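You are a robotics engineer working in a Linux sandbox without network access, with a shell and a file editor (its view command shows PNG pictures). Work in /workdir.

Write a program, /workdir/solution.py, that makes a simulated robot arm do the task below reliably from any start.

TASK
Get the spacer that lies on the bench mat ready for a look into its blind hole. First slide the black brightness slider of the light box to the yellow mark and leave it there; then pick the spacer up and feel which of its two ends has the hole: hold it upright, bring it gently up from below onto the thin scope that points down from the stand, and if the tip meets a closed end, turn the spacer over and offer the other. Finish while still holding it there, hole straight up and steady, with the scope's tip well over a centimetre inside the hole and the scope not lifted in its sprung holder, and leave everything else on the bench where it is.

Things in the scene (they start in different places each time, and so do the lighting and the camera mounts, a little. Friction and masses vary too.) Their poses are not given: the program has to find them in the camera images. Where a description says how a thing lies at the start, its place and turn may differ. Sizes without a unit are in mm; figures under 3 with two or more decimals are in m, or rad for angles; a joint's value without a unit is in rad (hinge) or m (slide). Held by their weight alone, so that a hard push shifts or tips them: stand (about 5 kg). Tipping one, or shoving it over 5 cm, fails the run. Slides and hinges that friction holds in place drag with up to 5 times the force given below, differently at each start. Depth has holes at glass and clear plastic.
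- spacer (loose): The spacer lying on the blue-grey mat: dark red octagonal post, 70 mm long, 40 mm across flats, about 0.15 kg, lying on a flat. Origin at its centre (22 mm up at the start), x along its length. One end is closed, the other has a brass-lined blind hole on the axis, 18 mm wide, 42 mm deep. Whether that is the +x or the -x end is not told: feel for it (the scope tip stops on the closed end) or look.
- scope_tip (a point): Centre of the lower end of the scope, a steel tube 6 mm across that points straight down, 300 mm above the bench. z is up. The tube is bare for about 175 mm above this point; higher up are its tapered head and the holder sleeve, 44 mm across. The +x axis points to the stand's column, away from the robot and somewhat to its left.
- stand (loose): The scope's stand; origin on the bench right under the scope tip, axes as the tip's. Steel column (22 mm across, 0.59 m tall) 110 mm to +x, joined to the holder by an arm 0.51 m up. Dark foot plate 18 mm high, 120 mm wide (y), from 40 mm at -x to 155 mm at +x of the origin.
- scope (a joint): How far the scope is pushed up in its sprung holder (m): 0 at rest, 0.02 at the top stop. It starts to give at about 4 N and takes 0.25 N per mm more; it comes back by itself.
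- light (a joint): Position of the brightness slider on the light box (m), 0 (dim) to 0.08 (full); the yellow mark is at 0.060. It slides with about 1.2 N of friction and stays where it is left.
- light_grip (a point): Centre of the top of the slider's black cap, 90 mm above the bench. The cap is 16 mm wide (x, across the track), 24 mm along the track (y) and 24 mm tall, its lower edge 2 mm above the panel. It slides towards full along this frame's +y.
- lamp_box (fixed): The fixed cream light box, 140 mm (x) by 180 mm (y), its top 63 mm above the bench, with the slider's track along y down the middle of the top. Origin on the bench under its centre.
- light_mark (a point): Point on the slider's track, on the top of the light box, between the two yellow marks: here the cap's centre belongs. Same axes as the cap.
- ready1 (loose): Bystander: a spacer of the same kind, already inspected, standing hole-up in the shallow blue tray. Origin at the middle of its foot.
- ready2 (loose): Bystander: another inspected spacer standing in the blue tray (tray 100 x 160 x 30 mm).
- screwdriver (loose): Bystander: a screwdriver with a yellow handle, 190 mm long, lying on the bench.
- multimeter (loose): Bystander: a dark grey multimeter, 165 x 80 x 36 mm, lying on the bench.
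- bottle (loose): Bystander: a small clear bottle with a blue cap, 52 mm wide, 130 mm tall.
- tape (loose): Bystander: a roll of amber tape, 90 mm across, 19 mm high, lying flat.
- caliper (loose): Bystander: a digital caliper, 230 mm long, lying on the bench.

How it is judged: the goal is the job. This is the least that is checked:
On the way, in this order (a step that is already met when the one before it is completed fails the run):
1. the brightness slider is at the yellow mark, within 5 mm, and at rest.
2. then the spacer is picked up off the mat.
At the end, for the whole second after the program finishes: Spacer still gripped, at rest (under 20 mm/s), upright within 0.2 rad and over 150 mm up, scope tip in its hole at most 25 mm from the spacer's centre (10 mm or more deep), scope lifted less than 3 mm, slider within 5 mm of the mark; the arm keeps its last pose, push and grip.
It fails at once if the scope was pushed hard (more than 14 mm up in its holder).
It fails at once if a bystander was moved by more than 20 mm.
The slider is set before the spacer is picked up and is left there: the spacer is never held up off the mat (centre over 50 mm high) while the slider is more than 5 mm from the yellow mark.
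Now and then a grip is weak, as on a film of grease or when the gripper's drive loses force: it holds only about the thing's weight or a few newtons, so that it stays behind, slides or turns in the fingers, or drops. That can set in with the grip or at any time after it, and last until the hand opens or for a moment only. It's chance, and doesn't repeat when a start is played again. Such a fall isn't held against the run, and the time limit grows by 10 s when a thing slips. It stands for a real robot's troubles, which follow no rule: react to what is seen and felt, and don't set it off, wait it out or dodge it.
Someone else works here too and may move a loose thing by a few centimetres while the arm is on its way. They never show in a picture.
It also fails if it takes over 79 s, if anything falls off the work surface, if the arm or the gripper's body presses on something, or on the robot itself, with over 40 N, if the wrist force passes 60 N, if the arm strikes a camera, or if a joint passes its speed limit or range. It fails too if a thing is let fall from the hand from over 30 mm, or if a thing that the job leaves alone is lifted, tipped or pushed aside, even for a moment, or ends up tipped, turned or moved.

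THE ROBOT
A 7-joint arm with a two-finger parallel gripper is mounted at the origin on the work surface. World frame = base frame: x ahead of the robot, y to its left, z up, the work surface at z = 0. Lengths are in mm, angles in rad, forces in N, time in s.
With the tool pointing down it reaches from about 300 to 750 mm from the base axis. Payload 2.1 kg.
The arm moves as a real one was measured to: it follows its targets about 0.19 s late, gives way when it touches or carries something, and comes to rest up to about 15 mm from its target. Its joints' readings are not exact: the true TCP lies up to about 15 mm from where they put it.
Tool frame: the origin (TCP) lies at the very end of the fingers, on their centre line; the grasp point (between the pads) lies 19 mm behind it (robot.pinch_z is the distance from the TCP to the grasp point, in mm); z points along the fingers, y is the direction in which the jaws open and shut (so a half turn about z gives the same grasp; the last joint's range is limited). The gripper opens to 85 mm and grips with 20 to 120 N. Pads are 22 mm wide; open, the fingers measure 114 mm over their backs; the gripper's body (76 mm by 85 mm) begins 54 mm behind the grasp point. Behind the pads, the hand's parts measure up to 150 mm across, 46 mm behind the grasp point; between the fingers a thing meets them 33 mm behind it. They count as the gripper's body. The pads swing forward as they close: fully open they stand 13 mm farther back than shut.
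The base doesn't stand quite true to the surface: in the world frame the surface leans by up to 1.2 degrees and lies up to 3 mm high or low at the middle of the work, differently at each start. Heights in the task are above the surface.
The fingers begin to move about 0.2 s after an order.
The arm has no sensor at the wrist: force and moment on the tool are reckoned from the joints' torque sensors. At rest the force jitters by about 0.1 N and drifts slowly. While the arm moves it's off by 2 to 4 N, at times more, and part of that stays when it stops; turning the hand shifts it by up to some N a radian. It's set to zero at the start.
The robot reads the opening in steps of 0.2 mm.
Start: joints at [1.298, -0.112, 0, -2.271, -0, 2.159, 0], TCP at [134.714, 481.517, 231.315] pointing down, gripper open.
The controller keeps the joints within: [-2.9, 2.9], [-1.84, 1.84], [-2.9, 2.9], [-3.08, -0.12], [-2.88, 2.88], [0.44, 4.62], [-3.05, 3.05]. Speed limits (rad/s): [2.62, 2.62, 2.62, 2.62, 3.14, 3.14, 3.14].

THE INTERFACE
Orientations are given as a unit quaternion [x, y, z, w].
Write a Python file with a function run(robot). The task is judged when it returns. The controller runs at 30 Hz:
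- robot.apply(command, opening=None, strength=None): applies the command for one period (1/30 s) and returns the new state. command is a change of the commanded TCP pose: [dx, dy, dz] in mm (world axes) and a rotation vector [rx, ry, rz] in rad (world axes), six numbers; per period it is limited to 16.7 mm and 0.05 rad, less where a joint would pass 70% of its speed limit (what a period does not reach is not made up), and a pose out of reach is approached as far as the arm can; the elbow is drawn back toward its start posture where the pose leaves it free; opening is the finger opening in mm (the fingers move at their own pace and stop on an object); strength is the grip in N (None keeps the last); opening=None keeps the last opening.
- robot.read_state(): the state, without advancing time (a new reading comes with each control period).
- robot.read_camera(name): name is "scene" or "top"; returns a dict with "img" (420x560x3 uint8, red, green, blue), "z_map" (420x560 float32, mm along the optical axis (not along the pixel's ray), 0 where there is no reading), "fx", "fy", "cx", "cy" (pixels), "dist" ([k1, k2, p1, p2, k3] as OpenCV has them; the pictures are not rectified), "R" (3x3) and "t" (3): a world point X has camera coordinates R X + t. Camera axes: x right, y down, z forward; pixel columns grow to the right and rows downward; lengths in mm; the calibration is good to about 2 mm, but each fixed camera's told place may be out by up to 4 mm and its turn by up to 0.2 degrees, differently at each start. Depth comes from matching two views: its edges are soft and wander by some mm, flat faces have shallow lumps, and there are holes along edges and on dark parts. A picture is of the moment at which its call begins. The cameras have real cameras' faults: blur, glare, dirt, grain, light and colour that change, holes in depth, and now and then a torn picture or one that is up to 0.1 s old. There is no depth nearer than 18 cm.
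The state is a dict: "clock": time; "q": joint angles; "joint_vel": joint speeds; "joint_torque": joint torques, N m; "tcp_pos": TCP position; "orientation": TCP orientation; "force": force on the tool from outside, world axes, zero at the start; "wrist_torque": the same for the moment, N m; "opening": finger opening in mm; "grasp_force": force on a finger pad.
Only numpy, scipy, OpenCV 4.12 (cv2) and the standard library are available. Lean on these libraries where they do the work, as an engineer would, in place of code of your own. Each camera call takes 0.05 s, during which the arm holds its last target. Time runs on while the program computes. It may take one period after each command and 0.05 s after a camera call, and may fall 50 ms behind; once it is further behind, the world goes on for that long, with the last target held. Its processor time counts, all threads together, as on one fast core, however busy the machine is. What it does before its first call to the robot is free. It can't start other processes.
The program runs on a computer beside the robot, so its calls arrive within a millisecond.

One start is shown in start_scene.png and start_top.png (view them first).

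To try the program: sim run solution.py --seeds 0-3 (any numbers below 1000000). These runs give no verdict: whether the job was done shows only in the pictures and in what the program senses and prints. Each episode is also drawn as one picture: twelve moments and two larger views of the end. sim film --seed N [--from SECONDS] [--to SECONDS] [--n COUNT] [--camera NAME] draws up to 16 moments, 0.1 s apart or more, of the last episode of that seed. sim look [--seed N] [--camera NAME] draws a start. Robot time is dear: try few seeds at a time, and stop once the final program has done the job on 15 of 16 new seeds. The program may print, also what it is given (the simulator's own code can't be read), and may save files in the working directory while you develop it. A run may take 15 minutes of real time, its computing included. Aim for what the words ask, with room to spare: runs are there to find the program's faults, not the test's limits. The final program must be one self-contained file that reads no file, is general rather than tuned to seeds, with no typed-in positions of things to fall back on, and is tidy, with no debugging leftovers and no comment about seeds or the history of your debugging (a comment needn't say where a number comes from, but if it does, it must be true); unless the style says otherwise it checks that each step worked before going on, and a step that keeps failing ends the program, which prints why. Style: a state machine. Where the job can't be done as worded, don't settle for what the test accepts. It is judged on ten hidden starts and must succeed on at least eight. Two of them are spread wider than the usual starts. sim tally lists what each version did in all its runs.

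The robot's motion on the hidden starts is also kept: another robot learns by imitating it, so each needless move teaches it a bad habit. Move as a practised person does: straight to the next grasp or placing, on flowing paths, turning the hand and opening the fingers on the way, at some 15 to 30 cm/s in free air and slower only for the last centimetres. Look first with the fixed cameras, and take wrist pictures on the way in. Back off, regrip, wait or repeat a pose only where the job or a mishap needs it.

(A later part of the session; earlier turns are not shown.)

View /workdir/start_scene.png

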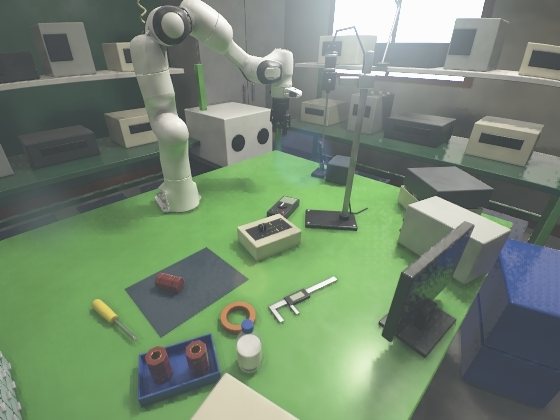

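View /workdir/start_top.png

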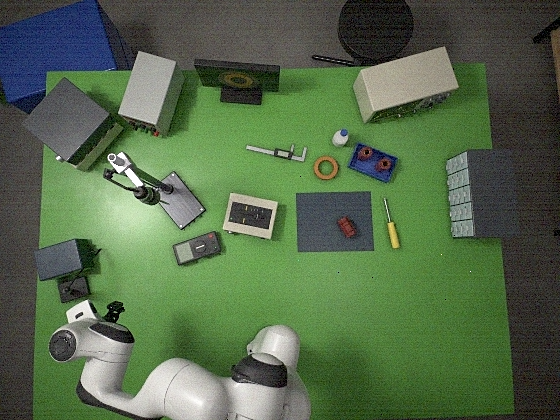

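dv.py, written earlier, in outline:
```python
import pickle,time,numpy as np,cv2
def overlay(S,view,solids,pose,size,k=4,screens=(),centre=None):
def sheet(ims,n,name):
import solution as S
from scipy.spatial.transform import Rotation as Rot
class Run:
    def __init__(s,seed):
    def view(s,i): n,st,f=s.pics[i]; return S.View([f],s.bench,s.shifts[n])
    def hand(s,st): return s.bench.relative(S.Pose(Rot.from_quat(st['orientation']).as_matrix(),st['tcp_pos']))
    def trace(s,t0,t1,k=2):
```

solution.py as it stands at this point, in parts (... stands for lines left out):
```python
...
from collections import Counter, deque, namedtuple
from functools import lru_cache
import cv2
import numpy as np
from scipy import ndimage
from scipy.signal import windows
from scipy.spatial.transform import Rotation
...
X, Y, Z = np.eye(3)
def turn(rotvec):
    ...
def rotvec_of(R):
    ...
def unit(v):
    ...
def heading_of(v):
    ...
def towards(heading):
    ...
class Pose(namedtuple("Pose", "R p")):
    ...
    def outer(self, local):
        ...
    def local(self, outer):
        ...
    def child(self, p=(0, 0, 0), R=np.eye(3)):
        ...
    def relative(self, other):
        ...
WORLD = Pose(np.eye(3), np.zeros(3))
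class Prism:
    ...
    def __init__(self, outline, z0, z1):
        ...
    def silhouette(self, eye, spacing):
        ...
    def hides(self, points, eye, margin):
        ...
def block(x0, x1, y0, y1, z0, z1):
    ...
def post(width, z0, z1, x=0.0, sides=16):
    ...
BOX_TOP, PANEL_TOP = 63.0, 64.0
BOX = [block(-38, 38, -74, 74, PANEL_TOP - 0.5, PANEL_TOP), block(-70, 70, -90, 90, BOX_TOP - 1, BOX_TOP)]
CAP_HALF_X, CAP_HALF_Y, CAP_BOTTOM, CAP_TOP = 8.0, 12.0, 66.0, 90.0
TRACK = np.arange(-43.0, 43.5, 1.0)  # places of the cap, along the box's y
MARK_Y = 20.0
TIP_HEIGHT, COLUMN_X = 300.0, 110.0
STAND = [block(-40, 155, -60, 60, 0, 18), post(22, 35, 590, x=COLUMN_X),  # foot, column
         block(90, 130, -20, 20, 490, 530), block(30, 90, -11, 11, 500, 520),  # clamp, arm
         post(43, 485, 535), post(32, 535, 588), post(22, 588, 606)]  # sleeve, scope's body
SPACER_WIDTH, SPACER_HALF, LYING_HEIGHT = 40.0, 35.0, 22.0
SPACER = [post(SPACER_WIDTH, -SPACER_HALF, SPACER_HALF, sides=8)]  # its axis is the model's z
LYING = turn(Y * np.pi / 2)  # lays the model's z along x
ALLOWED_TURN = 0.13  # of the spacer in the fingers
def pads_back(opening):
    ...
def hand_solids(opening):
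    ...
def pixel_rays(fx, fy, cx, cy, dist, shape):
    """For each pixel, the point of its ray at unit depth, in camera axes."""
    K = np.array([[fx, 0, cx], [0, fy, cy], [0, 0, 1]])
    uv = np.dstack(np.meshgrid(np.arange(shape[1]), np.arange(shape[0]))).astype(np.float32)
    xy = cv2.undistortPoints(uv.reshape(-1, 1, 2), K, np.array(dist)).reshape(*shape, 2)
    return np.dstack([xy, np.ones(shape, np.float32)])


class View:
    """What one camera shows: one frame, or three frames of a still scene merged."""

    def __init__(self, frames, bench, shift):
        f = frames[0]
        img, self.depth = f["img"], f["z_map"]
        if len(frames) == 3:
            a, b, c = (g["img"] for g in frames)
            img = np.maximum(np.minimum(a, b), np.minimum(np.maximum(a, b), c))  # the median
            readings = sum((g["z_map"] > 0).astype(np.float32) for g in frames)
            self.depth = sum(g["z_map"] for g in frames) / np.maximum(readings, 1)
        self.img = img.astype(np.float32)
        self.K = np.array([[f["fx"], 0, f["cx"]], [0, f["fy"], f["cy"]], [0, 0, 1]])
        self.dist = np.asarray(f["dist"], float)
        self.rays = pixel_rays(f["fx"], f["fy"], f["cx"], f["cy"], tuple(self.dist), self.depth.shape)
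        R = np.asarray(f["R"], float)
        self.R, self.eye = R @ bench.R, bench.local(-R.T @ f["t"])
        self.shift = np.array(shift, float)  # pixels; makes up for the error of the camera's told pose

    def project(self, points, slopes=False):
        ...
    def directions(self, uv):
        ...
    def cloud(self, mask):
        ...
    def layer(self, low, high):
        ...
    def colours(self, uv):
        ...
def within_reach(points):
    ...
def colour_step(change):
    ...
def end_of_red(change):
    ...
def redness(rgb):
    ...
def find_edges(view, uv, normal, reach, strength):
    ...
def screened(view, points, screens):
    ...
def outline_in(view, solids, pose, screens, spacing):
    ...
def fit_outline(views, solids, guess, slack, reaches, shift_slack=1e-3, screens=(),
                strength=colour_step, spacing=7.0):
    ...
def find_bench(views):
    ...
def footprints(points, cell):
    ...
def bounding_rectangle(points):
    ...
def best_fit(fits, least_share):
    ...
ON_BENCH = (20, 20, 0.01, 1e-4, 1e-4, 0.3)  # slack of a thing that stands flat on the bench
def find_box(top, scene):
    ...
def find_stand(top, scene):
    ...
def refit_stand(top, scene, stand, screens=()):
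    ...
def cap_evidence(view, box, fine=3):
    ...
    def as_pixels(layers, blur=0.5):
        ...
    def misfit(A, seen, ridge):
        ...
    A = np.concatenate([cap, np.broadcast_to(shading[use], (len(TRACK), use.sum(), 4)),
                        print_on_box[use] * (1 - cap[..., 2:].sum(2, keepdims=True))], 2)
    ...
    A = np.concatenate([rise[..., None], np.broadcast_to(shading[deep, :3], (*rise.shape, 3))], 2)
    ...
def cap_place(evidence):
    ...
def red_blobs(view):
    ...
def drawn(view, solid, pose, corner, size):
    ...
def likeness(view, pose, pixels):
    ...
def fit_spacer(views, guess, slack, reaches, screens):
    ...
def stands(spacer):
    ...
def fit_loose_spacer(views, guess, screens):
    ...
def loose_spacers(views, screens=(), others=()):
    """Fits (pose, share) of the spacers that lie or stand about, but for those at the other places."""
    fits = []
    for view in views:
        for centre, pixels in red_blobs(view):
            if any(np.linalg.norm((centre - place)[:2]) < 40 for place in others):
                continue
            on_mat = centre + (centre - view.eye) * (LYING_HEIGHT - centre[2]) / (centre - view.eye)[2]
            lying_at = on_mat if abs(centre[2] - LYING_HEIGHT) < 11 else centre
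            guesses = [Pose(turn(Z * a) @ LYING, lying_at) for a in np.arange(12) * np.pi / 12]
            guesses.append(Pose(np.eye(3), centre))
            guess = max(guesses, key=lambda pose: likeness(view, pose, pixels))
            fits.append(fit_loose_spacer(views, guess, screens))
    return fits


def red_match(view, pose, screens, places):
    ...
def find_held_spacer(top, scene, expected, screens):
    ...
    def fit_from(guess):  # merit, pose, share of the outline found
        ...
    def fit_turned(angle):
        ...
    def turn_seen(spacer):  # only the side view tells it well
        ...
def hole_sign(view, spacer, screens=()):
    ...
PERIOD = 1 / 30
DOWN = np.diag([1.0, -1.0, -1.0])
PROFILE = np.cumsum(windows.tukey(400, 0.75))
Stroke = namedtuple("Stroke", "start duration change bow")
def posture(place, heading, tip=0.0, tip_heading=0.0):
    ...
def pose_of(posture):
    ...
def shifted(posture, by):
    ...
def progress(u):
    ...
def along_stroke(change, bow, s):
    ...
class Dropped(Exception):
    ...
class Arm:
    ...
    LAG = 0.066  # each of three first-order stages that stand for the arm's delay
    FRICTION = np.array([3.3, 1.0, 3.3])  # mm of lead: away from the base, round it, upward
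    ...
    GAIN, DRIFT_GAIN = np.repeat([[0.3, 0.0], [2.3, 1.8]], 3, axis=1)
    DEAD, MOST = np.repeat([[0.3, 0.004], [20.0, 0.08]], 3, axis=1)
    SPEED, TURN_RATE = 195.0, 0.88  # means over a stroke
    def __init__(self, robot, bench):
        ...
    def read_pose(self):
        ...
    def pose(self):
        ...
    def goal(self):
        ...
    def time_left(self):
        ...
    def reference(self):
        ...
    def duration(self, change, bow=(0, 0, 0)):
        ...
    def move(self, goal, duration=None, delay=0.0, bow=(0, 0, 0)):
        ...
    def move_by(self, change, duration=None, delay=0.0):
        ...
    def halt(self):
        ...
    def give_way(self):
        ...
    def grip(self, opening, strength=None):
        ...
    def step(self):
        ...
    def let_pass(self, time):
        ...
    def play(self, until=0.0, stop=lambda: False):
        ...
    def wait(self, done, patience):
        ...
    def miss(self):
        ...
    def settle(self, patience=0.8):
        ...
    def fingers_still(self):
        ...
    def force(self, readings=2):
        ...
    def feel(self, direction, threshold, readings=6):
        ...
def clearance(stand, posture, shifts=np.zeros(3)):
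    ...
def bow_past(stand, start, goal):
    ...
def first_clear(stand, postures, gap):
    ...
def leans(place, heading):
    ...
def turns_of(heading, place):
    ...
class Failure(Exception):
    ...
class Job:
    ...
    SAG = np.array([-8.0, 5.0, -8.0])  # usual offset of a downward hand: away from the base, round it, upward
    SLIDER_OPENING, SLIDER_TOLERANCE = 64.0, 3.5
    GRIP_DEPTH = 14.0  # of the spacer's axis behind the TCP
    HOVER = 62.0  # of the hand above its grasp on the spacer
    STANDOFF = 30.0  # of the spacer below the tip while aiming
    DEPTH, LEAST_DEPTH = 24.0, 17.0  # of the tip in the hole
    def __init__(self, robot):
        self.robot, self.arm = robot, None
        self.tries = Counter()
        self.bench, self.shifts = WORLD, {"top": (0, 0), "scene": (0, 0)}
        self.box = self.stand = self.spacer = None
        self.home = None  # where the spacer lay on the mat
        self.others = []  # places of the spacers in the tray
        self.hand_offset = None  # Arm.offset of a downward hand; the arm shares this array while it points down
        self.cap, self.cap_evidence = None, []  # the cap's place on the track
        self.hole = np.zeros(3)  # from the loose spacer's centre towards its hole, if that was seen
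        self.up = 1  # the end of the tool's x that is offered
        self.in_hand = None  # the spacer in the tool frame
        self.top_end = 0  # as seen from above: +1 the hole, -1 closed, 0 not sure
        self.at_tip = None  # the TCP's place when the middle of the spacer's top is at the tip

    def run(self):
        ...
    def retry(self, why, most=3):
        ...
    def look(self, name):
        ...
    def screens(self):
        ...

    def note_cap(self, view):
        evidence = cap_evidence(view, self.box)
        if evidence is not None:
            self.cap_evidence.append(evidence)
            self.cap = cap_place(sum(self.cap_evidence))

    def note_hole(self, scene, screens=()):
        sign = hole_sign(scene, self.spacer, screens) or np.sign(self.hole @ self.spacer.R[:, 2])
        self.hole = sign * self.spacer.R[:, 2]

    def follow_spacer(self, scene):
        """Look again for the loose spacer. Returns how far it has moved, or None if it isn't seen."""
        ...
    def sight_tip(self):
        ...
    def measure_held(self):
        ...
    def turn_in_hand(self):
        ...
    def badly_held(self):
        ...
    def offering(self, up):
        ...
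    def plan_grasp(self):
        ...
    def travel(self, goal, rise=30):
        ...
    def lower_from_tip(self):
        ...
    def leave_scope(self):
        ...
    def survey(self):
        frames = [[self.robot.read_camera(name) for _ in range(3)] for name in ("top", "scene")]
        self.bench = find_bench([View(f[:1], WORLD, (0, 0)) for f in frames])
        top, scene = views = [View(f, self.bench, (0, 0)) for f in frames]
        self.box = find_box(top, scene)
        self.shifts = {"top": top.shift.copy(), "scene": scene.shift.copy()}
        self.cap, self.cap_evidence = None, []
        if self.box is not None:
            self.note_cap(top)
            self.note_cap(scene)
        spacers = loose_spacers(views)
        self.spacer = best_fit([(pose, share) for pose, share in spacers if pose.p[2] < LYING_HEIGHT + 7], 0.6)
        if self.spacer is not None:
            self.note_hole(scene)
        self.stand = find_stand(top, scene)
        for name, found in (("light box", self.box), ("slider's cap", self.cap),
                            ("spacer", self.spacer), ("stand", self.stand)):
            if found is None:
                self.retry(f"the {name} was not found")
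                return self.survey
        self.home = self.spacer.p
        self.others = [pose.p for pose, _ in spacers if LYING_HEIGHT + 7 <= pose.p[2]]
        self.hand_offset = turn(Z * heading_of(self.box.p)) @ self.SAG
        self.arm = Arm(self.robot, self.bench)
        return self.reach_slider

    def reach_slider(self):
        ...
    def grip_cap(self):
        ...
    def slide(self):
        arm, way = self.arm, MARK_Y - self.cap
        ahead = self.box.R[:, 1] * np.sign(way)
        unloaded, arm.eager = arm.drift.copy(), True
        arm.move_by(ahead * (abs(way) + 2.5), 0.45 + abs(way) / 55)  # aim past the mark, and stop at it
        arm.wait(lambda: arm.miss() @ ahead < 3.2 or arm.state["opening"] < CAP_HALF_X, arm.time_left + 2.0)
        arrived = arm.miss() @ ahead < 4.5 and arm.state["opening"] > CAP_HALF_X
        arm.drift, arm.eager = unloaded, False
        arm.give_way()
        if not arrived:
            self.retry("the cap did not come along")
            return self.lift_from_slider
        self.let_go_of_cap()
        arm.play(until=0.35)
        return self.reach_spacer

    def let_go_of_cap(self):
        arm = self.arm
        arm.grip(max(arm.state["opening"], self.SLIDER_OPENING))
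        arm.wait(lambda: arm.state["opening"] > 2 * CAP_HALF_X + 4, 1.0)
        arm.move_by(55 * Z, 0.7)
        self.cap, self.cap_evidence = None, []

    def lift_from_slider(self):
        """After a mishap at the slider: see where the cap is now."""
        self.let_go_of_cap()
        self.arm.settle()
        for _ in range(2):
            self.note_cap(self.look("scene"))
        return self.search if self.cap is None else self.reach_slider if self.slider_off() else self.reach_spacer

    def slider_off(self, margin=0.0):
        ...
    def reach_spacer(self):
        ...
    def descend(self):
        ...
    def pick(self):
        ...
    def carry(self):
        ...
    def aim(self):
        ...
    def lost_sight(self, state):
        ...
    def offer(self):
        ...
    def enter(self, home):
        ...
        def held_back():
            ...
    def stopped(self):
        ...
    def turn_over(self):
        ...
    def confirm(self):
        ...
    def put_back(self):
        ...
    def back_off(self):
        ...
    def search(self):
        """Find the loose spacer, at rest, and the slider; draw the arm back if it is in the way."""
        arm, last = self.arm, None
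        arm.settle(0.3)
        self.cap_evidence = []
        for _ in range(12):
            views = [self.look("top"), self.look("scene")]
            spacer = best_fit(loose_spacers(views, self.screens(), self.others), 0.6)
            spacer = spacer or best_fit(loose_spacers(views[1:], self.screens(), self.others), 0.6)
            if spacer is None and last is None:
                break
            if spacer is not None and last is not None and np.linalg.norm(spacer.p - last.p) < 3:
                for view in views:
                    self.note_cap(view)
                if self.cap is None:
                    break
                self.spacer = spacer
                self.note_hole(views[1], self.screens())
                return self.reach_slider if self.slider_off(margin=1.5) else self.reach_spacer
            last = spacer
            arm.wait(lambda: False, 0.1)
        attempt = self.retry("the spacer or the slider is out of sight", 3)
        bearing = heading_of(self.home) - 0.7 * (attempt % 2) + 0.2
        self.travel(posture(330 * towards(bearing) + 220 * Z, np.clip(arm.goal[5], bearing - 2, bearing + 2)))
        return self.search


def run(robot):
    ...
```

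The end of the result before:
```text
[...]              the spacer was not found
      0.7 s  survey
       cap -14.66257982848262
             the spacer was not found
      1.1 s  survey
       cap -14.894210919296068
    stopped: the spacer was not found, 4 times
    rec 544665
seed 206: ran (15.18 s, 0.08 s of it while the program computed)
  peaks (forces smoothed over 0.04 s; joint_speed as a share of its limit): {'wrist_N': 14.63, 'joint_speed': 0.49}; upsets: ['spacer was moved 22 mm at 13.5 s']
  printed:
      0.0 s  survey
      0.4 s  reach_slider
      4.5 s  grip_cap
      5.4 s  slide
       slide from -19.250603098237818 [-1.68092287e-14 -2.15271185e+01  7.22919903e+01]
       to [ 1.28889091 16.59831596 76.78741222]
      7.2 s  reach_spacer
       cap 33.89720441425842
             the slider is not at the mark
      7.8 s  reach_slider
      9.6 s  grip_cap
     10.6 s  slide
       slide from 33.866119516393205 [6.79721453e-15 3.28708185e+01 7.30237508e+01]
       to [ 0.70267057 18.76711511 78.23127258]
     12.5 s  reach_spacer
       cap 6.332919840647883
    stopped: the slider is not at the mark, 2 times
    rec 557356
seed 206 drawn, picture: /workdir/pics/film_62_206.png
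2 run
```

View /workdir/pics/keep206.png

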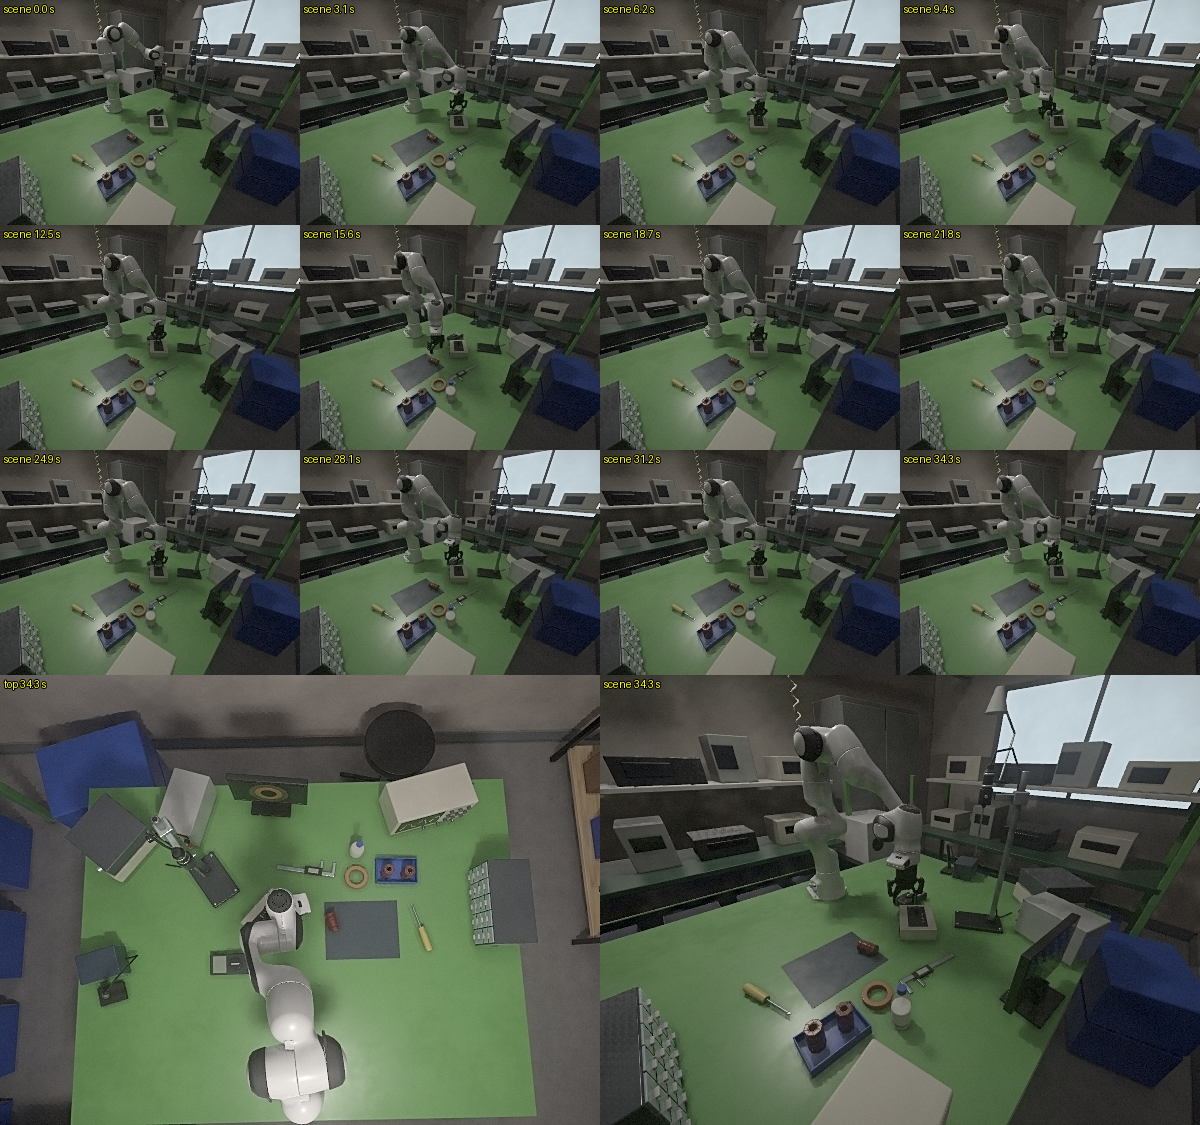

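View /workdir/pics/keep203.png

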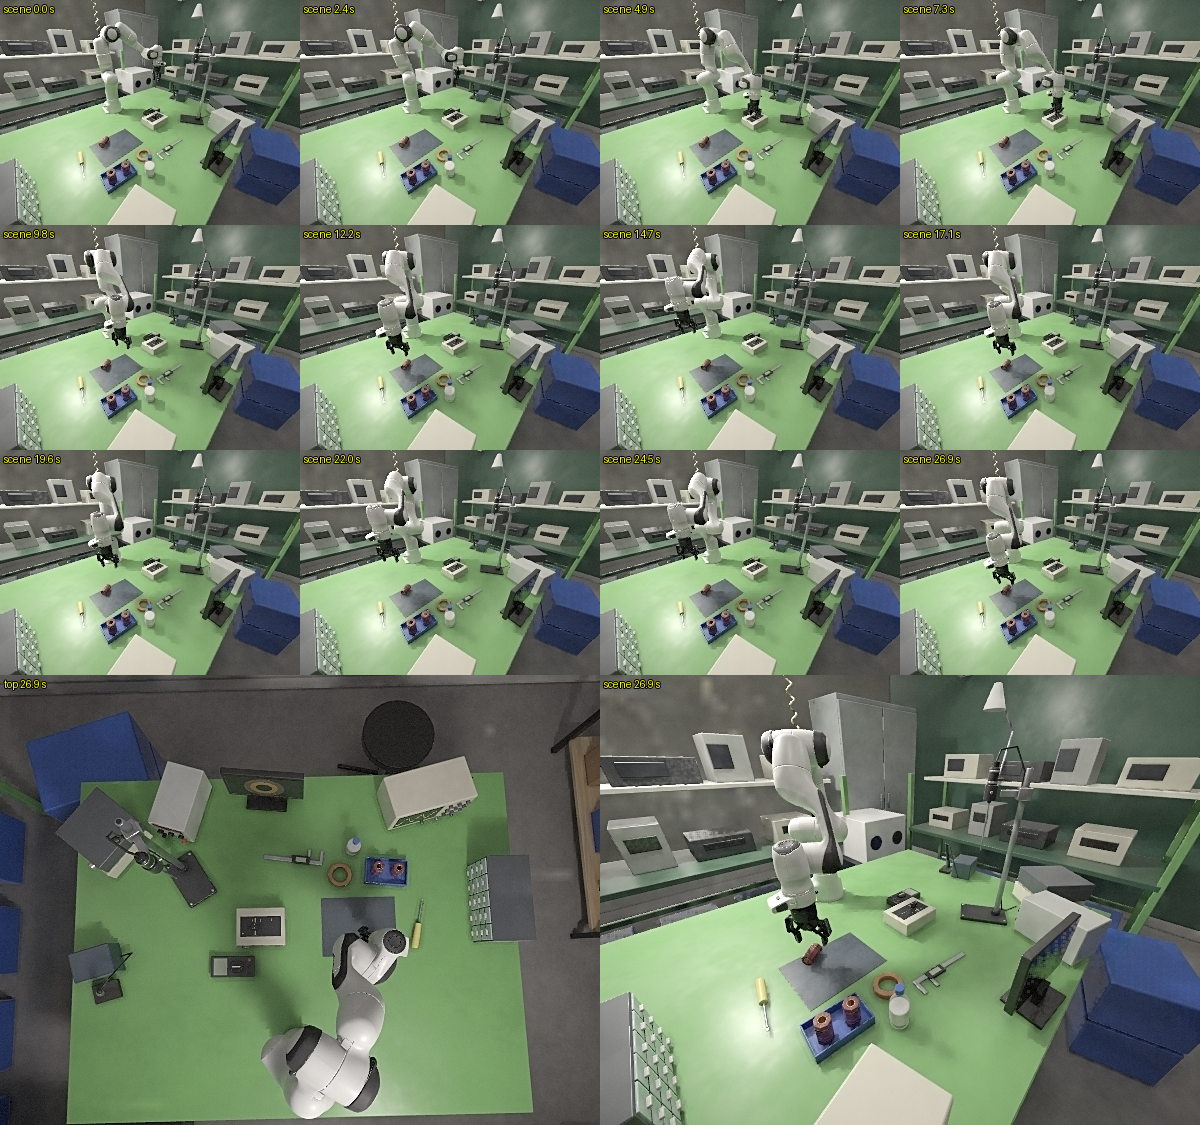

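```bash
cd /workdir && cat > v6.py <<'P'
from dv import *
r=Run(203)
ims=[]
for b in (0,6,12):
    fr=[[p[2] for p in r.pics[b:b+6] if p[0]==n] for n in('top','scene')]
    vs=[S.View(f,r.bench,r.shifts[n]) for f,n in zip(fr,('top','scene'))]
    for v in vs: print([ (c.round(),len(p)) for c,p in S.red_blobs(v)])
    fits=S.loose_spacers(vs)
    for p,s in fits: print(p.p,p.R[:,2],round(s,2),[round(S.fit_spacer([v],p,(.01,)*3+(1e-4,)*3,(1.5,),())[1],2) for v in vs])
    p=min(fits,key=lambda f:f[0].p[0])[0]
    for v in vs:
        ims.append(overlay(S,v,S.SPACER,p,(300,260),7)); ims.append(crop(v,p.p,(300,260),7))
print(r.shifts)
r=Run(206)
for i,(n,st,f) in enumerate(r.pics):
    v=r.view(i); e=S.cap_evidence(v,r.box)
    print(i,n,round(st['clock'],1),None if e is None else (round(S.cap_place(e),1),e[3::5].round(0)))
    if i in(0,3) or i>5: ims.append(crop(v,r.box.outer((0,0,70)),(300,260),5))
sheet(ims,4,'a')
P
python3 v6.py
```

View /workdir/pics/a.png

```text
[(array([ 664., -314.,   37.]), 167), (array([ 655., -391.,   37.]), 180), (array([ 379., -298.,   10.]), 308)]
[]
[ 659.76 -315.57   38.16] [0. 0. 1.] 0.71 [np.float64(0.56), np.float64(0.84)]
[ 653.09 -389.15   37.56] [-0.  0.  1.] 0.51 [np.float64(0.92), np.float64(0.15)]
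[ 378.4  -297.98   10.  ] [-0.58  0.81 -0.  ] 0.55 [np.float64(0.98), np.float64(0.1)]
[(array([ 664., -314.,   39.]), 167), (array([ 655., -391.,   37.]), 177), (array([ 379., -298.,    8.]), 308)]
[(array([ 665., -325.,   36.]), 223)]
[ 660.19 -315.79   39.21] [0. 0. 1.] 0.78 [np.float64(0.6), np.float64(0.91)]
[ 653.17 -389.63   37.26] [-0.  0.  1.] 0.52 [np.float64(0.9), np.float64(0.18)]
[ 378.61 -298.28    7.6 ] [-0.57  0.82 -0.  ] 0.53 [np.float64(0.97), np.float64(0.1)]
[ 659.07 -315.35   36.9 ] [-0.  0.  1.] 0.7 [np.float64(0.48), np.float64(0.91)]
[(array([ 664., -314.,   39.]), 167), (array([ 655., -391.,   37.]), 177), (array([ 379., -298.,   10.]), 310)]
[(array([ 664., -325.,   35.]), 221)]
[ 660.67 -315.97   39.58] [-0.  0.  1.] 0.7 [np.float64(0.56), np.float64(0.79)]
[ 653.35 -389.57   37.04] [-0.  0.  1.] 0.5 [np.float64(0.9), np.float64(0.16)]
[ 378.51 -297.91   10.24] [-0.59  0.81 -0.  ] 0.56 [np.float64(0.98), np.float64(0.11)]
[ 659.51 -315.5    36.15] [-0.  0.  1.] 0.64 [np.float64(0.54), np.float64(0.71)]
{'top': array([-0.21,  0.11]), 'scene': array([-0.34,  0.25])}
0 top 0.0 (np.float64(-19.0), array([-32., -31., -26., -26., -11., -22., -26., -31., -32., -32., -32., -32., -32., -32., -32., -32., -32.]))
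1 top 0.1 (np.float64(-19.0), array([-35., -34., -29., -27., -11., -23., -29., -34., -36., -35., -35., -35., -35., -35., -35., -35., -35.]))
2 top 0.1 (np.float64(-19.0), array([-34., -33., -27., -25., -10., -24., -29., -34., -35., -35., -34., -35., -35., -35., -35., -35., -35.]))
3 scene 0.1 (np.float64(-20.6), array([ -6.,  -3.,  -2.,  -0.,   0.,  -3.,  -5.,  -7.,  -8.,  -9.,  -9.,  -9., -11., -12., -12., -12., -12.]))
4 scene 0.2 (np.float64(-20.0), array([ -8.,  -7.,  -4.,  -2.,   0.,  -2.,  -4.,  -7.,  -9.,  -9.,  -9., -11., -12., -13., -14., -14., -14.]))
5 scene 0.2 (np.float64(-19.8), array([ -9.,  -7.,  -5.,  -3.,   0.,  -2.,  -4.,  -8., -10., -10., -10., -11., -12., -12., -13., -14., -14.]))
6 scene 7.8 (np.float64(33.9), array([-7., -6., -6., -6., -6., -6., -6., -5., -6., -7., -6., -6., -4., -1., -0., -0., -3.]))
7 scene 13.1 None
8 top 13.6 None
9 scene 13.8 (np.float64(6.3), array([-15., -14., -11., -10., -10., -12., -13.,  -9.,  -5.,  -0.,  -2.,  -4.,  -8.,  -9., -10., -11., -12.]))
```

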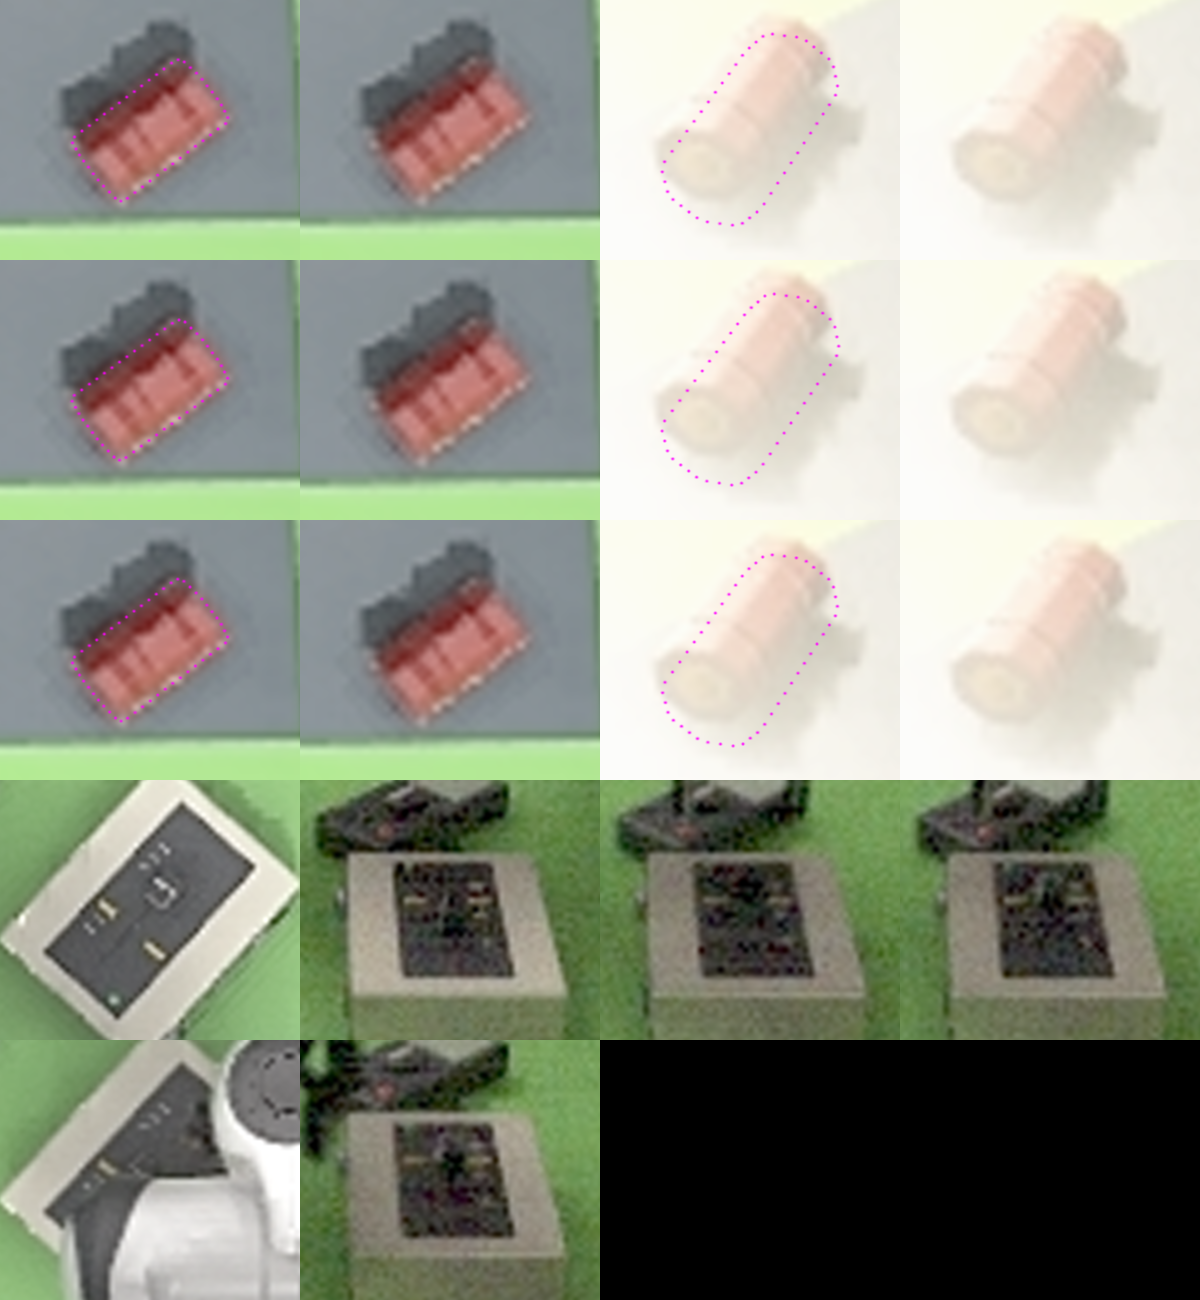

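```bash
cd /workdir && cat > capstat.py <<'P'
from dv import *
import sys
for seed in (0,1,2,3,4,5,6,7,8,9,10,11,12,105,118,119,206):
    r=Run(seed); out=[]
    for i,(n,st,f) in enumerate(r.pics[:13]):
        if i in(1,2,4,5): continue
        e=S.cap_evidence(r.view(i),r.box)
        out.append('%s%.0f:'%(n[0],st['clock'])+('   --    ' if e is None else '%5.1f/%3.0f'%(S.cap_place(e),e[abs(S.TRACK-(S.cap_place(e) if i<6 else 20))>6].max() if i<6 else e[abs(S.TRACK-20)<=2].max())))
    print('%3d'%seed,' '.join(out))
P
python3 capstat.py; sed -n '/    def reach_spacer/,/    def carry/p' solution.py
```

```text
  0 t0:-20.5/-39 s0:-20.9/-19 s4:-21.0/-42 t4:   --     s7:   --     s8: 22.3/ -1 s9: 21.6/  0 t9: 21.6/  0 t14:   --    
  1 t0:-21.0/-36 s0:-19.9/-13 s8: 21.6/  0 t9:   --     s9: 22.1/  0 s10: 22.3/  0 t16: 20.0/  0 s16: 22.6/  0 t18: 20.0/  0
  2 t0:-30.0/-19 s0:-30.3/-42 s9:   --     s10: 18.9/  0 s12: 18.8/  0 t12: 18.2/  0 t18:   --     s18: 19.0/  0 t24:   --    
  3 t0:-14.1/-47 s0:-14.8/-31 s9:   --     s10: 18.0/  0 s11: 18.0/  0 t12: 18.1/  0 t17: 18.1/  0 s17: 18.1/  0 t20: 18.1/  0
  4 t0: -9.0/-32 s0: -9.0/-55 s9: 21.1/  0 t10: 20.0/  0 s10: 21.0/  0 s11: 21.0/  0 t16: 20.0/  0 s16: 21.0/  0 t20: 20.0/  0
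  5 t0:-38.4/-32 s0:-38.0/-53 s9: 19.1/  0 t10:   --     s10: 19.7/  0 s10: 20.1/  0 t15: 19.0/  0 s15: 19.4/  0 t19: 19.0/  0
  6 t0:-16.1/ -9 s0:-14.1/-23 s8: 20.6/  0 t9:   --     s9: 20.8/  0 s10: 21.0/  0 t15: 19.0/  0 s15: 21.6/  0 t18: 19.0/  0
  7 t0:-12.1/-26 s0:-11.2/-26 s8: 21.9/  0 t9: 20.0/  0 s9: 21.9/  0 s10: 21.9/  0 t15:   --     s15: 22.0/  0 t19:   --    
  8 t0:-36.4/-51 s0:-36.0/-18 s9: 19.8/  0 t10: 19.5/  0 s10: 20.2/  0 s11: 20.8/  0 t16: 19.3/  0 s16: 20.3/  0 t19: 19.4/  0
  9 t0:-39.1/-17 s0:-38.1/-24 s8:  9.5/-36 s13: 20.3/  0 t14: 19.0/  0 s14: 20.5/  0 s15: 20.7/  0 t20:   --     s20: 19.9/  0
 10 t0:-26.0/-22 s0:-24.8/-25 s9: 22.0/  0 t9:   --     s9: 22.6/  0 s10: 22.4/  0 t15: 21.0/  0 s15: 22.6/ -0 t21: 21.0/  0
 11 t0: -6.0/-12 s0: -5.4/-14 s8: 20.3/  0 t9: 19.5/  0 s9: 20.6/  0 s10: 20.1/  0 t17:   --     s17: 20.4/  0 t18:   --    
 12 t0: -9.0/-46 s0: -7.6/-19 s8: 23.3/ -0 t8: 21.0/  0 s9: 21.9/  0 s9: 22.5/ -1 t13:   --     s13: 23.0/ -2 t14:   --    
105 t0:-18.1/-26 s0:-17.1/-20 s8: 22.9/ -2 t9: 21.0/  0 s9: 23.1/ -6 s10: 23.0/ -5 t15:   --     s15: 23.1/ -4 t17:   --    
118 t0:-25.0/-15 s0:-24.4/-64 s9: 22.0/  0 t9:   --     s9: 22.0/  0 s10: 22.0/  0 t15: 21.0/  0 s15: 22.0/  0 t18: 21.0/  0
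119 t0:-20.2/-30 s0:-19.7/-20 s8: 21.5/  0 t9:   --     s9: 21.8/  0 s9: 21.8/  0 t14:   --     s14: 21.7/  0 t17:   --    
206 t0:-19.0/-25 s0:-20.6/ -1 s8: 33.9/ -3 s13:   --     t14:   --     s14:  6.3/ -6
    def reach_spacer(self):
        """Head for the spacer, checking on the way where it and the slider are."""
        arm = self.arm
        arm.offset = self.hand_offset
        self.travel(self.plan_grasp()[1], rise=25)
        arm.play(until=max(arm.time_left - 0.55, 0.75))
        arm.grip(85)
        self.note_cap(self.look("scene"))
        if not self.slider_off(margin=4.0):
            arm.play(until=0.75)
            self.note_cap(self.look("top"))
            arm.play(until=0.5)
            scene = self.look("scene")
            self.note_cap(scene)
            self.follow_spacer(scene)
        if self.cap is None:
            self.retry("the slider could not be seen")
            return self.search
        if self.slider_off():
            self.retry("the slider is not at the mark")
            arm.halt()
            return self.reach_slider
        return self.descend

    def descend(self):
        """Come down on the spacer, with a last look on the way."""
        arm = self.arm
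        grasp, hover = self.plan_grasp()
        arm.move(hover)
        arm.play(until=0.3)
        arm.wait(lambda: arm.state["opening"] > 70, 1.0)
        arm.move(grasp, 1.2)
        arm.play(until=0.85)
        moved = self.follow_spacer(self.look("scene"))
        if moved is None:
            self.retry("the spacer was lost from sight")
            arm.halt()
            arm.move(hover)
            return self.search
        if moved > 9:
            self.retry("the spacer has moved")
            arm.halt()
            return self.descend
        if not arm.play(stop=arm.feel(-Z, 7.0)):
            arm.give_way()
            if arm.pose.p[2] > grasp[2] + 10:
                self.retry("the fingers met something above the grasp")
                arm.move(hover)
                return self.search
        return self.pick

    def pick(self):
        """Close softly, so as not to jolt the spacer, then grip firmly."""
        arm = self.arm
        arm.grip(0, 30)
        arm.wait(lambda: arm.state["opening"] < SPACER_WIDTH + 20, 1.0)
        arm.servo = False
        arm.wait(lambda: arm.state["grasp_force"] > 20 or arm.fingers_still(), 1.5)
        arm.grip(0, 70)
        arm.wait(arm.fingers_still, 0.8)
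        firm = arm.wait(lambda: arm.state["grasp_force"] > 20, 0.15)
        arm.servo = True
        on_spacer = abs(arm.state["opening"] - SPACER_WIDTH) < 4.5
        if not (firm and on_spacer):
            self.retry("the grip on the spacer is weak" if on_spacer else "the fingers missed the spacer")
            arm.grip(85)
            arm.wait(lambda: arm.state["opening"] > 65, 1.5)
            if on_spacer:
                return self.pick
            arm.move_by(-self.HOVER * arm.pose.R[:, 2])
            return self.search
        arm.loaded = True
        self.in_hand = arm.pose.relative(self.spacer)
        if np.linalg.norm(arm.goal[3:5]) < 0.05:
            return self.carry
        arm.move_by(-self.HOVER * arm.pose.R[:, 2] * (1, 1, 0) + 90 * Z)
        arm.play(until=0.3)
        return self.put_back  # a leaning hand can't hold it upright under the scope

    def carry(self):
```

```bash
cd /workdir && cp solution.py sol_v12.py && cat > surv.py <<'P'
from dv import *
import pickle,sys,time
sets={}
for k in range(8):
    d=pickle.load(open(f'data/cap{k}.pkl','rb')); sets[f'c{k}']=d
for seed in (8,9,10,11,12,105,118,119,203,206):
    r=Run(seed); sets[seed]=[[p[2] for p in r.pics[:6] if p[0]==n] for n in('top','scene')]
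for k,d in sets.items():
    if isinstance(d,dict): d=[d[n][:3] for n in('top','scene')]
    class R:
        def __init__(s): s.i={'top':0,'scene':0}
        def read_camera(s,n): s.i[n]+=1; return d[n=='scene'][(s.i[n]-1)%3]
        def read_state(s): return dict(orientation=[1,0,0,0],tcp_pos=np.array([134,481,231.]),opening=85)
    j=S.Job(R()); t=time.time(); nxt=j.survey(); t=time.time()-t
    if nxt.__name__=='survey': print(k,'FAIL'); continue
    sc=j.look('scene'); sp=j.spacer
    m=j.follow_spacer(sc); j.spacer=S.Pose(sp.R,sp.p+[18,-20,0]); j.follow_spacer(sc)
    print(k,'box',j.box.p[:2].round(1),'cap %.1f'%j.cap,'stand',j.stand.p.round(1),'sp',sp.p.round(1),'hole',j.hole[:2].round(1),len(j.others),'follow',m and round(m,1),np.linalg.norm(j.spacer.p-sp.p).round(1),'%.2f'%t)
P
python3 -c "
import pickle;d=pickle.load(open('data/cap0.pkl','rb'));print(type(d), d.keys() if isinstance(d,dict) else len(d)); print({k:type(v) for k,v in d.items()} if isinstance(d,dict) else [type(x) for x in d])"; python3 surv.py
```

```text
<class 'dict'> dict_keys(['state', 'scene', 'top'])
{'state': <class 'dict'>, 'scene': <class 'list'>, 'top': <class 'list'>}
c0 box [607.4  39.1] cap -14.0 stand [452.5 181.2  -1.8] sp [ 442.9 -289.7   21. ] hole [0. 0.] 5 follow 1.6 1.7 0.14
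c1 box [450.1  49.6] cap -30.0 stand [425.6 344.8  -0.9] sp [ 444.  -312.1   22.2] hole [0. 0.] 3 follow 2.1 1.0 0.11
c2 box [536.2  87.4] cap -21.0 stand [439.5 343.9   2.2] sp [ 506.8 -218.1   21. ] hole [-0.2 -1. ] 4 follow 1.8 1.8 0.10
c3 box [440.8  52.7] cap -20.1 stand [613.7 187.7   0.2] sp [ 377.1 -226.9   22. ] hole [0. 0.] 4 follow 3.4 1.7 0.11
c4 box [633.1  -6.8] cap -9.0 stand [543.2 351.6  -2.1] sp [ 397.8 -220.2   22.5] hole [ 0.7 -0.7] 4 follow 2.3 1.6 0.14
c5 box [557.2 108. ] cap -15.1 stand [502.6 346.3   0.4] sp [ 498.8 -199.    21.4] hole [-0.4  0.9] 3 follow 2.1 1.1 0.13
c6 box [558.4 -30.4] cap -38.0 stand [476.3 265.6  -1.1] sp [ 410.  -250.8   21.1] hole [-0.1  1. ] 4 follow 2.6 2.0 0.12
c7 box [432.1  59.7] cap -12.0 stand [564.4 220.1  -2.1] sp [ 416.1 -334.6   23.6] hole [ 0.2 -1. ] 4 follow 0.9 3.2 0.12
8 box [567.3  41.9] cap -36.1 stand [495.9 378.2  -4.6] sp [ 470.  -240.8   20.8] hole [-0.9 -0.3] 4 follow 1.2 1.8 0.12
9 box [541.3  62.8] cap -39.0 stand [619.5 223.   -0.3] sp [ 382.6 -194.8   22.8] hole [0. 0.] 4 follow 1.4 2.2 0.12
10 box [610.9 -15.3] cap -26.0 stand [558.4 264.2  -0.2] sp [ 506.1 -210.1   21.9] hole [ 1.  -0.3] 3 follow 1.1 1.1 0.12
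11 box [441.1  86.2] cap -5.9 stand [608.1 208.6   1.6] sp [ 410.1 -313.6   22. ] hole [ 0.6 -0.8] 4 follow 1.2 1.0 0.11
12 box [504.7  75. ] cap -9.0 stand [646.  209.3  -1.3] sp [ 412.5 -210.6   22. ] hole [0. 0.] 4 follow 1.1 0.7 0.11
105 box [456.3 103. ] cap -18.0 stand [648.6 214.    0.8] sp [ 438.  -258.1   21. ] hole [1.  0.2] 4 follow 0.9 1.7 0.11
118 box [586.3 -88. ] cap -25.1 stand [552.5 316.9  -1.4] sp [ 444.6 -210.9   22.5] hole [ 0.6 -0.8] 4 follow 2.1 2.3 0.13
119 box [478.2  13.3] cap -20.0 stand [539.1 282.2  -1.2] sp [ 453.5 -195.6   21.5] hole [ 0.8 -0.6] 2 follow 2.4 1.3 0.11
         the spacer was not found
203 FAIL
206 box [493.1 110.2] cap -19.0 stand [599.9 303.4  -1.8] sp [ 480.7 -146.7   21.7] hole [-1.  -0.3] 3 follow 0.5 0.8 0.12
```

```bash
cd /workdir && python3 - <<'P'
s=open('solution.py').read()
s=s.replace('''class View:
''','''def unveiled(img):
    """The picture with its contrast restored where glare has washed it out."""
    darkest = cv2.blur(cv2.erode(cv2.min(cv2.min(img[..., 0], img[..., 1]), img[..., 2]), np.ones((51, 51))), (25, 25))
    veil = np.clip(darkest.astype(np.float32) - 40, 0, 190)[..., None]
    return (img - veil) * (255 / (255 - veil))


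class View:
''')
s=s.replace("self.img = img.astype(np.float32)","self.img = unveiled(img)")
s=s.replace("on_mat if abs(centre[2] - LYING_HEIGHT) < 11 else centre","on_mat if centre[2] < LYING_HEIGHT + 11 else centre")
s=s.replace('''            fits.append(fit_loose_spacer(views, guess, screens))
''','''            fit = fit_loose_spacer(views, guess, screens)
            if fit[1] < 0.65 and len(views) > 1:  # the other view may be blocked or dazzled
                pose, share = fit_loose_spacer([view], guess, screens)
                fit = max(fit, (pose, 0.72 * share), key=lambda found: found[1])
            fits.append(fit)
''')
s=s.replace('''        self.spacer = best_fit([(pose, share) for pose, share in spacers if pose.p[2] < LYING_HEIGHT + 7], 0.6)
''','''        self.spacer = best_fit([(pose, share) for pose, share in spacers
                                if not stands(pose) and pose.p[2] < LYING_HEIGHT + 7], 0.6)
''')
s=s.replace("if LYING_HEIGHT + 7 <= pose.p[2]]","if np.linalg.norm((pose.p - self.home)[:2]) > 60]")
s=s.replace('''            spacer = spacer or best_fit(loose_spacers(views[1:], self.screens(), self.others), 0.6)
''','')
# the cap's prior
s=s.replace('''    def note_hole(self''','''    def expect_cap(self, place):
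        """Start afresh on the cap's place, from a belief that only plain evidence overrules, or from none."""
        self.cap = place
        self.cap_evidence = [] if place is None else [np.maximum(-0.5 * ((TRACK - place) / 1.5) ** 2, -10)]

    def note_hole(self''')
s=s.replace('''        self.cap, self.cap_evidence = None, []
        if self.box is not None:''','''        self.expect_cap(None)
        if self.box is not None:''')
s=s.replace('''        self.let_go_of_cap()
        arm.play(until=0.35)''','''        self.let_go_of_cap()
        self.expect_cap(MARK_Y)
        arm.play(until=0.35)''')
s=s.replace('''        arm.move_by(55 * Z, 0.7)
        self.cap, self.cap_evidence = None, []
''','''        arm.move_by(55 * Z, 0.7)
''')
s=s.replace('''        self.arm.settle()
        for _ in range(2):
            self.note_cap(self.look("scene"))''','''        self.arm.settle()
        self.expect_cap(None)
        for _ in range(3):
            self.note_cap(self.look("scene"))''')
s=s.replace('''        arm.settle(0.3)
        self.cap_evidence = []
''','''        arm.settle(0.3)
        self.expect_cap(self.cap)
''')
s=s.replace("                if self.cap is None:\n                    break","                if not self.cap_seen:\n                    break")
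s=s.replace("        self.cap = place\n        self.cap_evidence = [] if","        self.cap, self.cap_seen = place, False\n        self.cap_evidence = [] if")
s=s.replace("self.cap = cap_place(sum(self.cap_evidence))","self.cap, self.cap_seen = cap_place(sum(self.cap_evidence)), True")
s=s.replace("self.cap, self.cap_evidence = None, []  # the cap's place on the track","self.cap, self.cap_evidence, self.cap_seen = None, [], False  # the cap's place on the track")
old=s[s.index("        if self.cap is None:\n            self.retry(\"the slider could not be seen\")"):s.index("        if not arm.play(stop=arm.feel(-Z, 7.0)):")]
new='''        return self.redo_slider if self.slider_off() else self.descend

    def redo_slider(self):
        self.retry("the slider is not at the mark")
        self.arm.halt()
        low = CAP_TOP + 20 - self.arm.goal[2]
        if low > 0:
            self.arm.move_by(low * Z)
            self.arm.play(until=0.3)
        return self.reach_slider

    def descend(self):
        """Come down on the spacer, with a last look at it and the slider on the way."""
        arm = self.arm
        grasp, hover = self.plan_grasp()
        arm.move(hover)
        arm.play(until=0.3)
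        arm.wait(lambda: arm.state["opening"] > 70, 1.0)
        arm.move(grasp, 1.2)
        arm.play(until=0.85)
        scene = self.look("scene")
        self.note_cap(scene)
        if self.slider_off():
            return self.redo_slider
        moved, lost = self.follow_spacer(scene), "the spacer was lost from sight"
        if not self.cap_seen or moved is None and not self.tries[lost]:  # once found again, it is trusted to be there
            self.retry(lost if self.cap_seen else "the slider could not be seen")
            arm.halt()
            arm.move(hover)
            return self.search
        if moved is not None and moved > 9:
            self.retry("the spacer has moved")
            arm.halt()
            return self.descend
'''
s=s.replace(old,new)
open('solution.py','w').write(s)
P
awk 'length>120' solution.py; python3 surv.py; python3 capstat.py;  python3 held3.py 3
```

```text
c0 box [607.4  39.1] cap -14.0 stand [452.5 181.2  -1.8] sp [ 442.9 -289.7   21. ] hole [0. 0.] 6 follow 1.6 1.7 0.21
c1 box [450.1  49.6] cap -30.0 stand [425.6 344.8  -0.9] sp [ 444.  -312.1   22.2] hole [0. 0.] 4 follow 2.1 1.0 0.15
c2 box [536.2  87.4] cap -21.0 stand [439.5 343.9   2.2] sp [ 506.8 -218.1   21. ] hole [-0.2 -1. ] 4 follow 1.8 1.8 0.14
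c3 box [440.8  52.7] cap -20.1 stand [613.8 187.6   0.2] sp [ 377.  -226.9   22. ] hole [0. 0.] 4 follow 3.5 1.6 0.13
c4 box [633.1  -6.8] cap -9.0 stand [543.2 351.6  -2.1] sp [ 397.8 -220.2   22.5] hole [ 0.7 -0.7] 4 follow 2.3 1.6 0.16
c5 box [557.2 108. ] cap -15.1 stand [502.6 346.3   0.4] sp [ 498.8 -199.    21.4] hole [-0.4  0.9] 4 follow 2.0 1.0 0.14
c6 box [558.4 -30.4] cap -38.0 stand [476.3 265.6  -1. ] sp [ 410.  -250.8   21.1] hole [-0.1  1. ] 4 follow 2.6 2.0 0.14
c7 box [432.1  59.7] cap -12.0 stand [564.4 220.1  -2.1] sp [ 416.1 -334.6   23.6] hole [ 0.2 -1. ] 4 follow 0.9 3.2 0.13
8 box [567.3  41.9] cap -36.1 stand [495.9 378.2  -4.6] sp [ 470.  -240.7   20.8] hole [-0.9 -0.3] 4 follow 1.3 1.8 0.12
9 box [541.3  62.8] cap -39.0 stand [619.5 223.   -0.3] sp [ 382.5 -194.7   22.8] hole [0. 0.] 4 follow 1.2 1.2 0.12
10 box [610.8 -15.3] cap -26.0 stand [558.4 264.2  -0.2] sp [ 506.1 -210.1   21.9] hole [ 1.  -0.3] 3 follow 1.1 1.1 0.12
11 box [441.1  86.2] cap -5.9 stand [608.  208.5   1.6] sp [ 410.1 -313.7   22.1] hole [ 0.6 -0.8] 4 follow 1.3 1.0 0.12
12 box [504.8  74.9] cap -9.0 stand [646.  209.3  -1.3] sp [ 412.5 -210.5   22.1] hole [0. 0.] 4 follow 0.5 0.6 0.12
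105 box [456.3 103. ] cap -18.0 stand [648.6 214.    0.8] sp [ 438.  -258.1   21. ] hole [1.  0.2] 4 follow 0.9 1.7 0.12
118 box [586.3 -88. ] cap -25.1 stand [552.5 316.9  -1.3] sp [ 444.5 -210.9   22.5] hole [ 0.6 -0.8] 4 follow 2.1 2.1 0.13
119 box [478.2  13.3] cap -20.0 stand [539.1 282.2  -1.2] sp [ 453.5 -195.7   21.6] hole [ 0.8 -0.6] 2 follow 2.4 1.3 0.12
203 box [446.3 133.4] cap -15.0 stand [594.  373.9   2.5] sp [ 378.6 -296.8   20.9] hole [ 0.6 -0.8] 3 follow 1.8 26.9 0.11
206 box [493.1 110.2] cap -19.0 stand [599.9 303.4  -1.8] sp [ 480.7 -146.7   21.7] hole [-1.  -0.3] 4 follow 0.5 0.8 0.12
  0 t0:-20.5/-39 s0:-20.9/-19 s4:-21.0/-42 t4:   --     s7:   --     s8: 22.3/ -1 s9: 21.6/  0 t9: 21.6/  0 t14:   --    
  1 t0:-21.0/-36 s0:-19.9/-13 s8: 21.6/  0 t9:   --     s9: 22.1/  0 s10: 22.2/  0 t16: 20.0/  0 s16: 22.6/  0 t18: 20.0/  0
  2 t0:-30.0/-19 s0:-30.3/-42 s9:   --     s10: 18.9/  0 s12: 18.8/  0 t12: 18.2/  0 t18:   --     s18: 19.0/  0 t24:   --    
  3 t0:-14.1/-47 s0:-14.8/-31 s9:   --     s10: 18.0/  0 s11: 18.0/  0 t12: 18.1/  0 t17: 18.1/  0 s17: 18.1/  0 t20: 18.1/  0
  4 t0: -9.0/-32 s0: -9.0/-55 s9: 21.1/  0 t10: 20.0/  0 s10: 21.0/  0 s11: 21.0/  0 t16: 20.0/  0 s16: 21.0/  0 t20: 20.0/  0
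  5 t0:-38.4/-32 s0:-38.0/-53 s9: 19.1/  0 t10:   --     s10: 19.7/  0 s10: 20.1/  0 t15: 19.0/  0 s15: 19.4/  0 t19: 19.0/  0
  6 t0:-16.1/ -9 s0:-14.1/-23 s8: 20.6/  0 t9:   --     s9: 20.8/  0 s10: 21.0/  0 t15: 19.0/  0 s15: 21.6/  0 t18: 19.0/  0
  7 t0:-12.1/-26 s0:-11.2/-26 s8: 21.9/  0 t9: 20.0/  0 s9: 21.9/  0 s10: 21.9/  0 t15:   --     s15: 22.0/  0 t19:   --    
  8 t0:-36.4/-51 s0:-36.0/-18 s9: 19.8/  0 t10: 19.5/  0 s10: 20.2/  0 s11: 20.8/  0 t16: 19.3/  0 s16: 20.3/  0 t19: 19.4/  0
  9 t0:-39.1/-17 s0:-38.1/-24 s8:  9.5/-36 s13: 20.3/  0 t14: 19.0/  0 s14: 20.5/  0 s15: 20.7/  0 t20:   --     s20: 19.9/  0
 10 t0:-26.0/-22 s0:-24.8/-26 s9: 21.9/  0 t9:   --     s9: 22.6/  0 s10: 22.4/  0 t15: 21.0/  0 s15: 22.6/ -0 t21: 21.0/  0
 11 t0: -6.0/-12 s0: -5.4/-14 s8: 20.3/  0 t9: 19.5/  0 s9: 20.6/  0 s10: 20.1/  0 t17:   --     s17: 20.4/  0 t18:   --    
 12 t0: -9.0/-46 s0: -7.6/-19 s8: 23.4/ -0 t8: 21.0/  0 s9: 21.9/  0 s9: 22.5/ -1 t13:   --     s13: 22.9/ -2 t14:   --    
105 t0:-18.1/-26 s0:-17.1/-20 s8: 22.9/ -2 t9: 21.0/  0 s9: 23.1/ -6 s10: 23.0/ -5 t15:   --     s15: 23.1/ -4 t17:   --    
118 t0:-25.0/-15 s0:-24.4/-64 s9: 22.0/  0 t9:   --     s9: 22.0/  0 s10: 22.0/  0 t15: 21.0/  0 s15: 22.0/  0 t18: 21.0/  0
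119 t0:-20.2/-30 s0:-19.7/-20 s8: 21.5/  0 t9:   --     s9: 21.8/  0 s9: 21.8/  0 t14:   --     s14: 21.7/  0 t17:   --    
206 t0:-19.0/-25 s0:-20.6/ -1 s8: 33.9/ -3 s13:   --     t14:   --     s14:  6.3/ -6
0 {'n': 390, 'alarm': 3, 'off': 6, 'angle wrong': 2, 's5': 1, 's9': 2}
0.2 {'n': 78, 'alarm': 33, 'off': 43, 'angle wrong': 22}
0.3 {'n': 78, 'alarm': 50, 'off': 35, 'angle wrong': 34}
0.6 {'n': 78, 'alarm': 72, 'off': 20, 'angle wrong': 19}
1.1 {'n': 78, 'alarm': 66, 'off': 23, 'angle wrong': 20}
```

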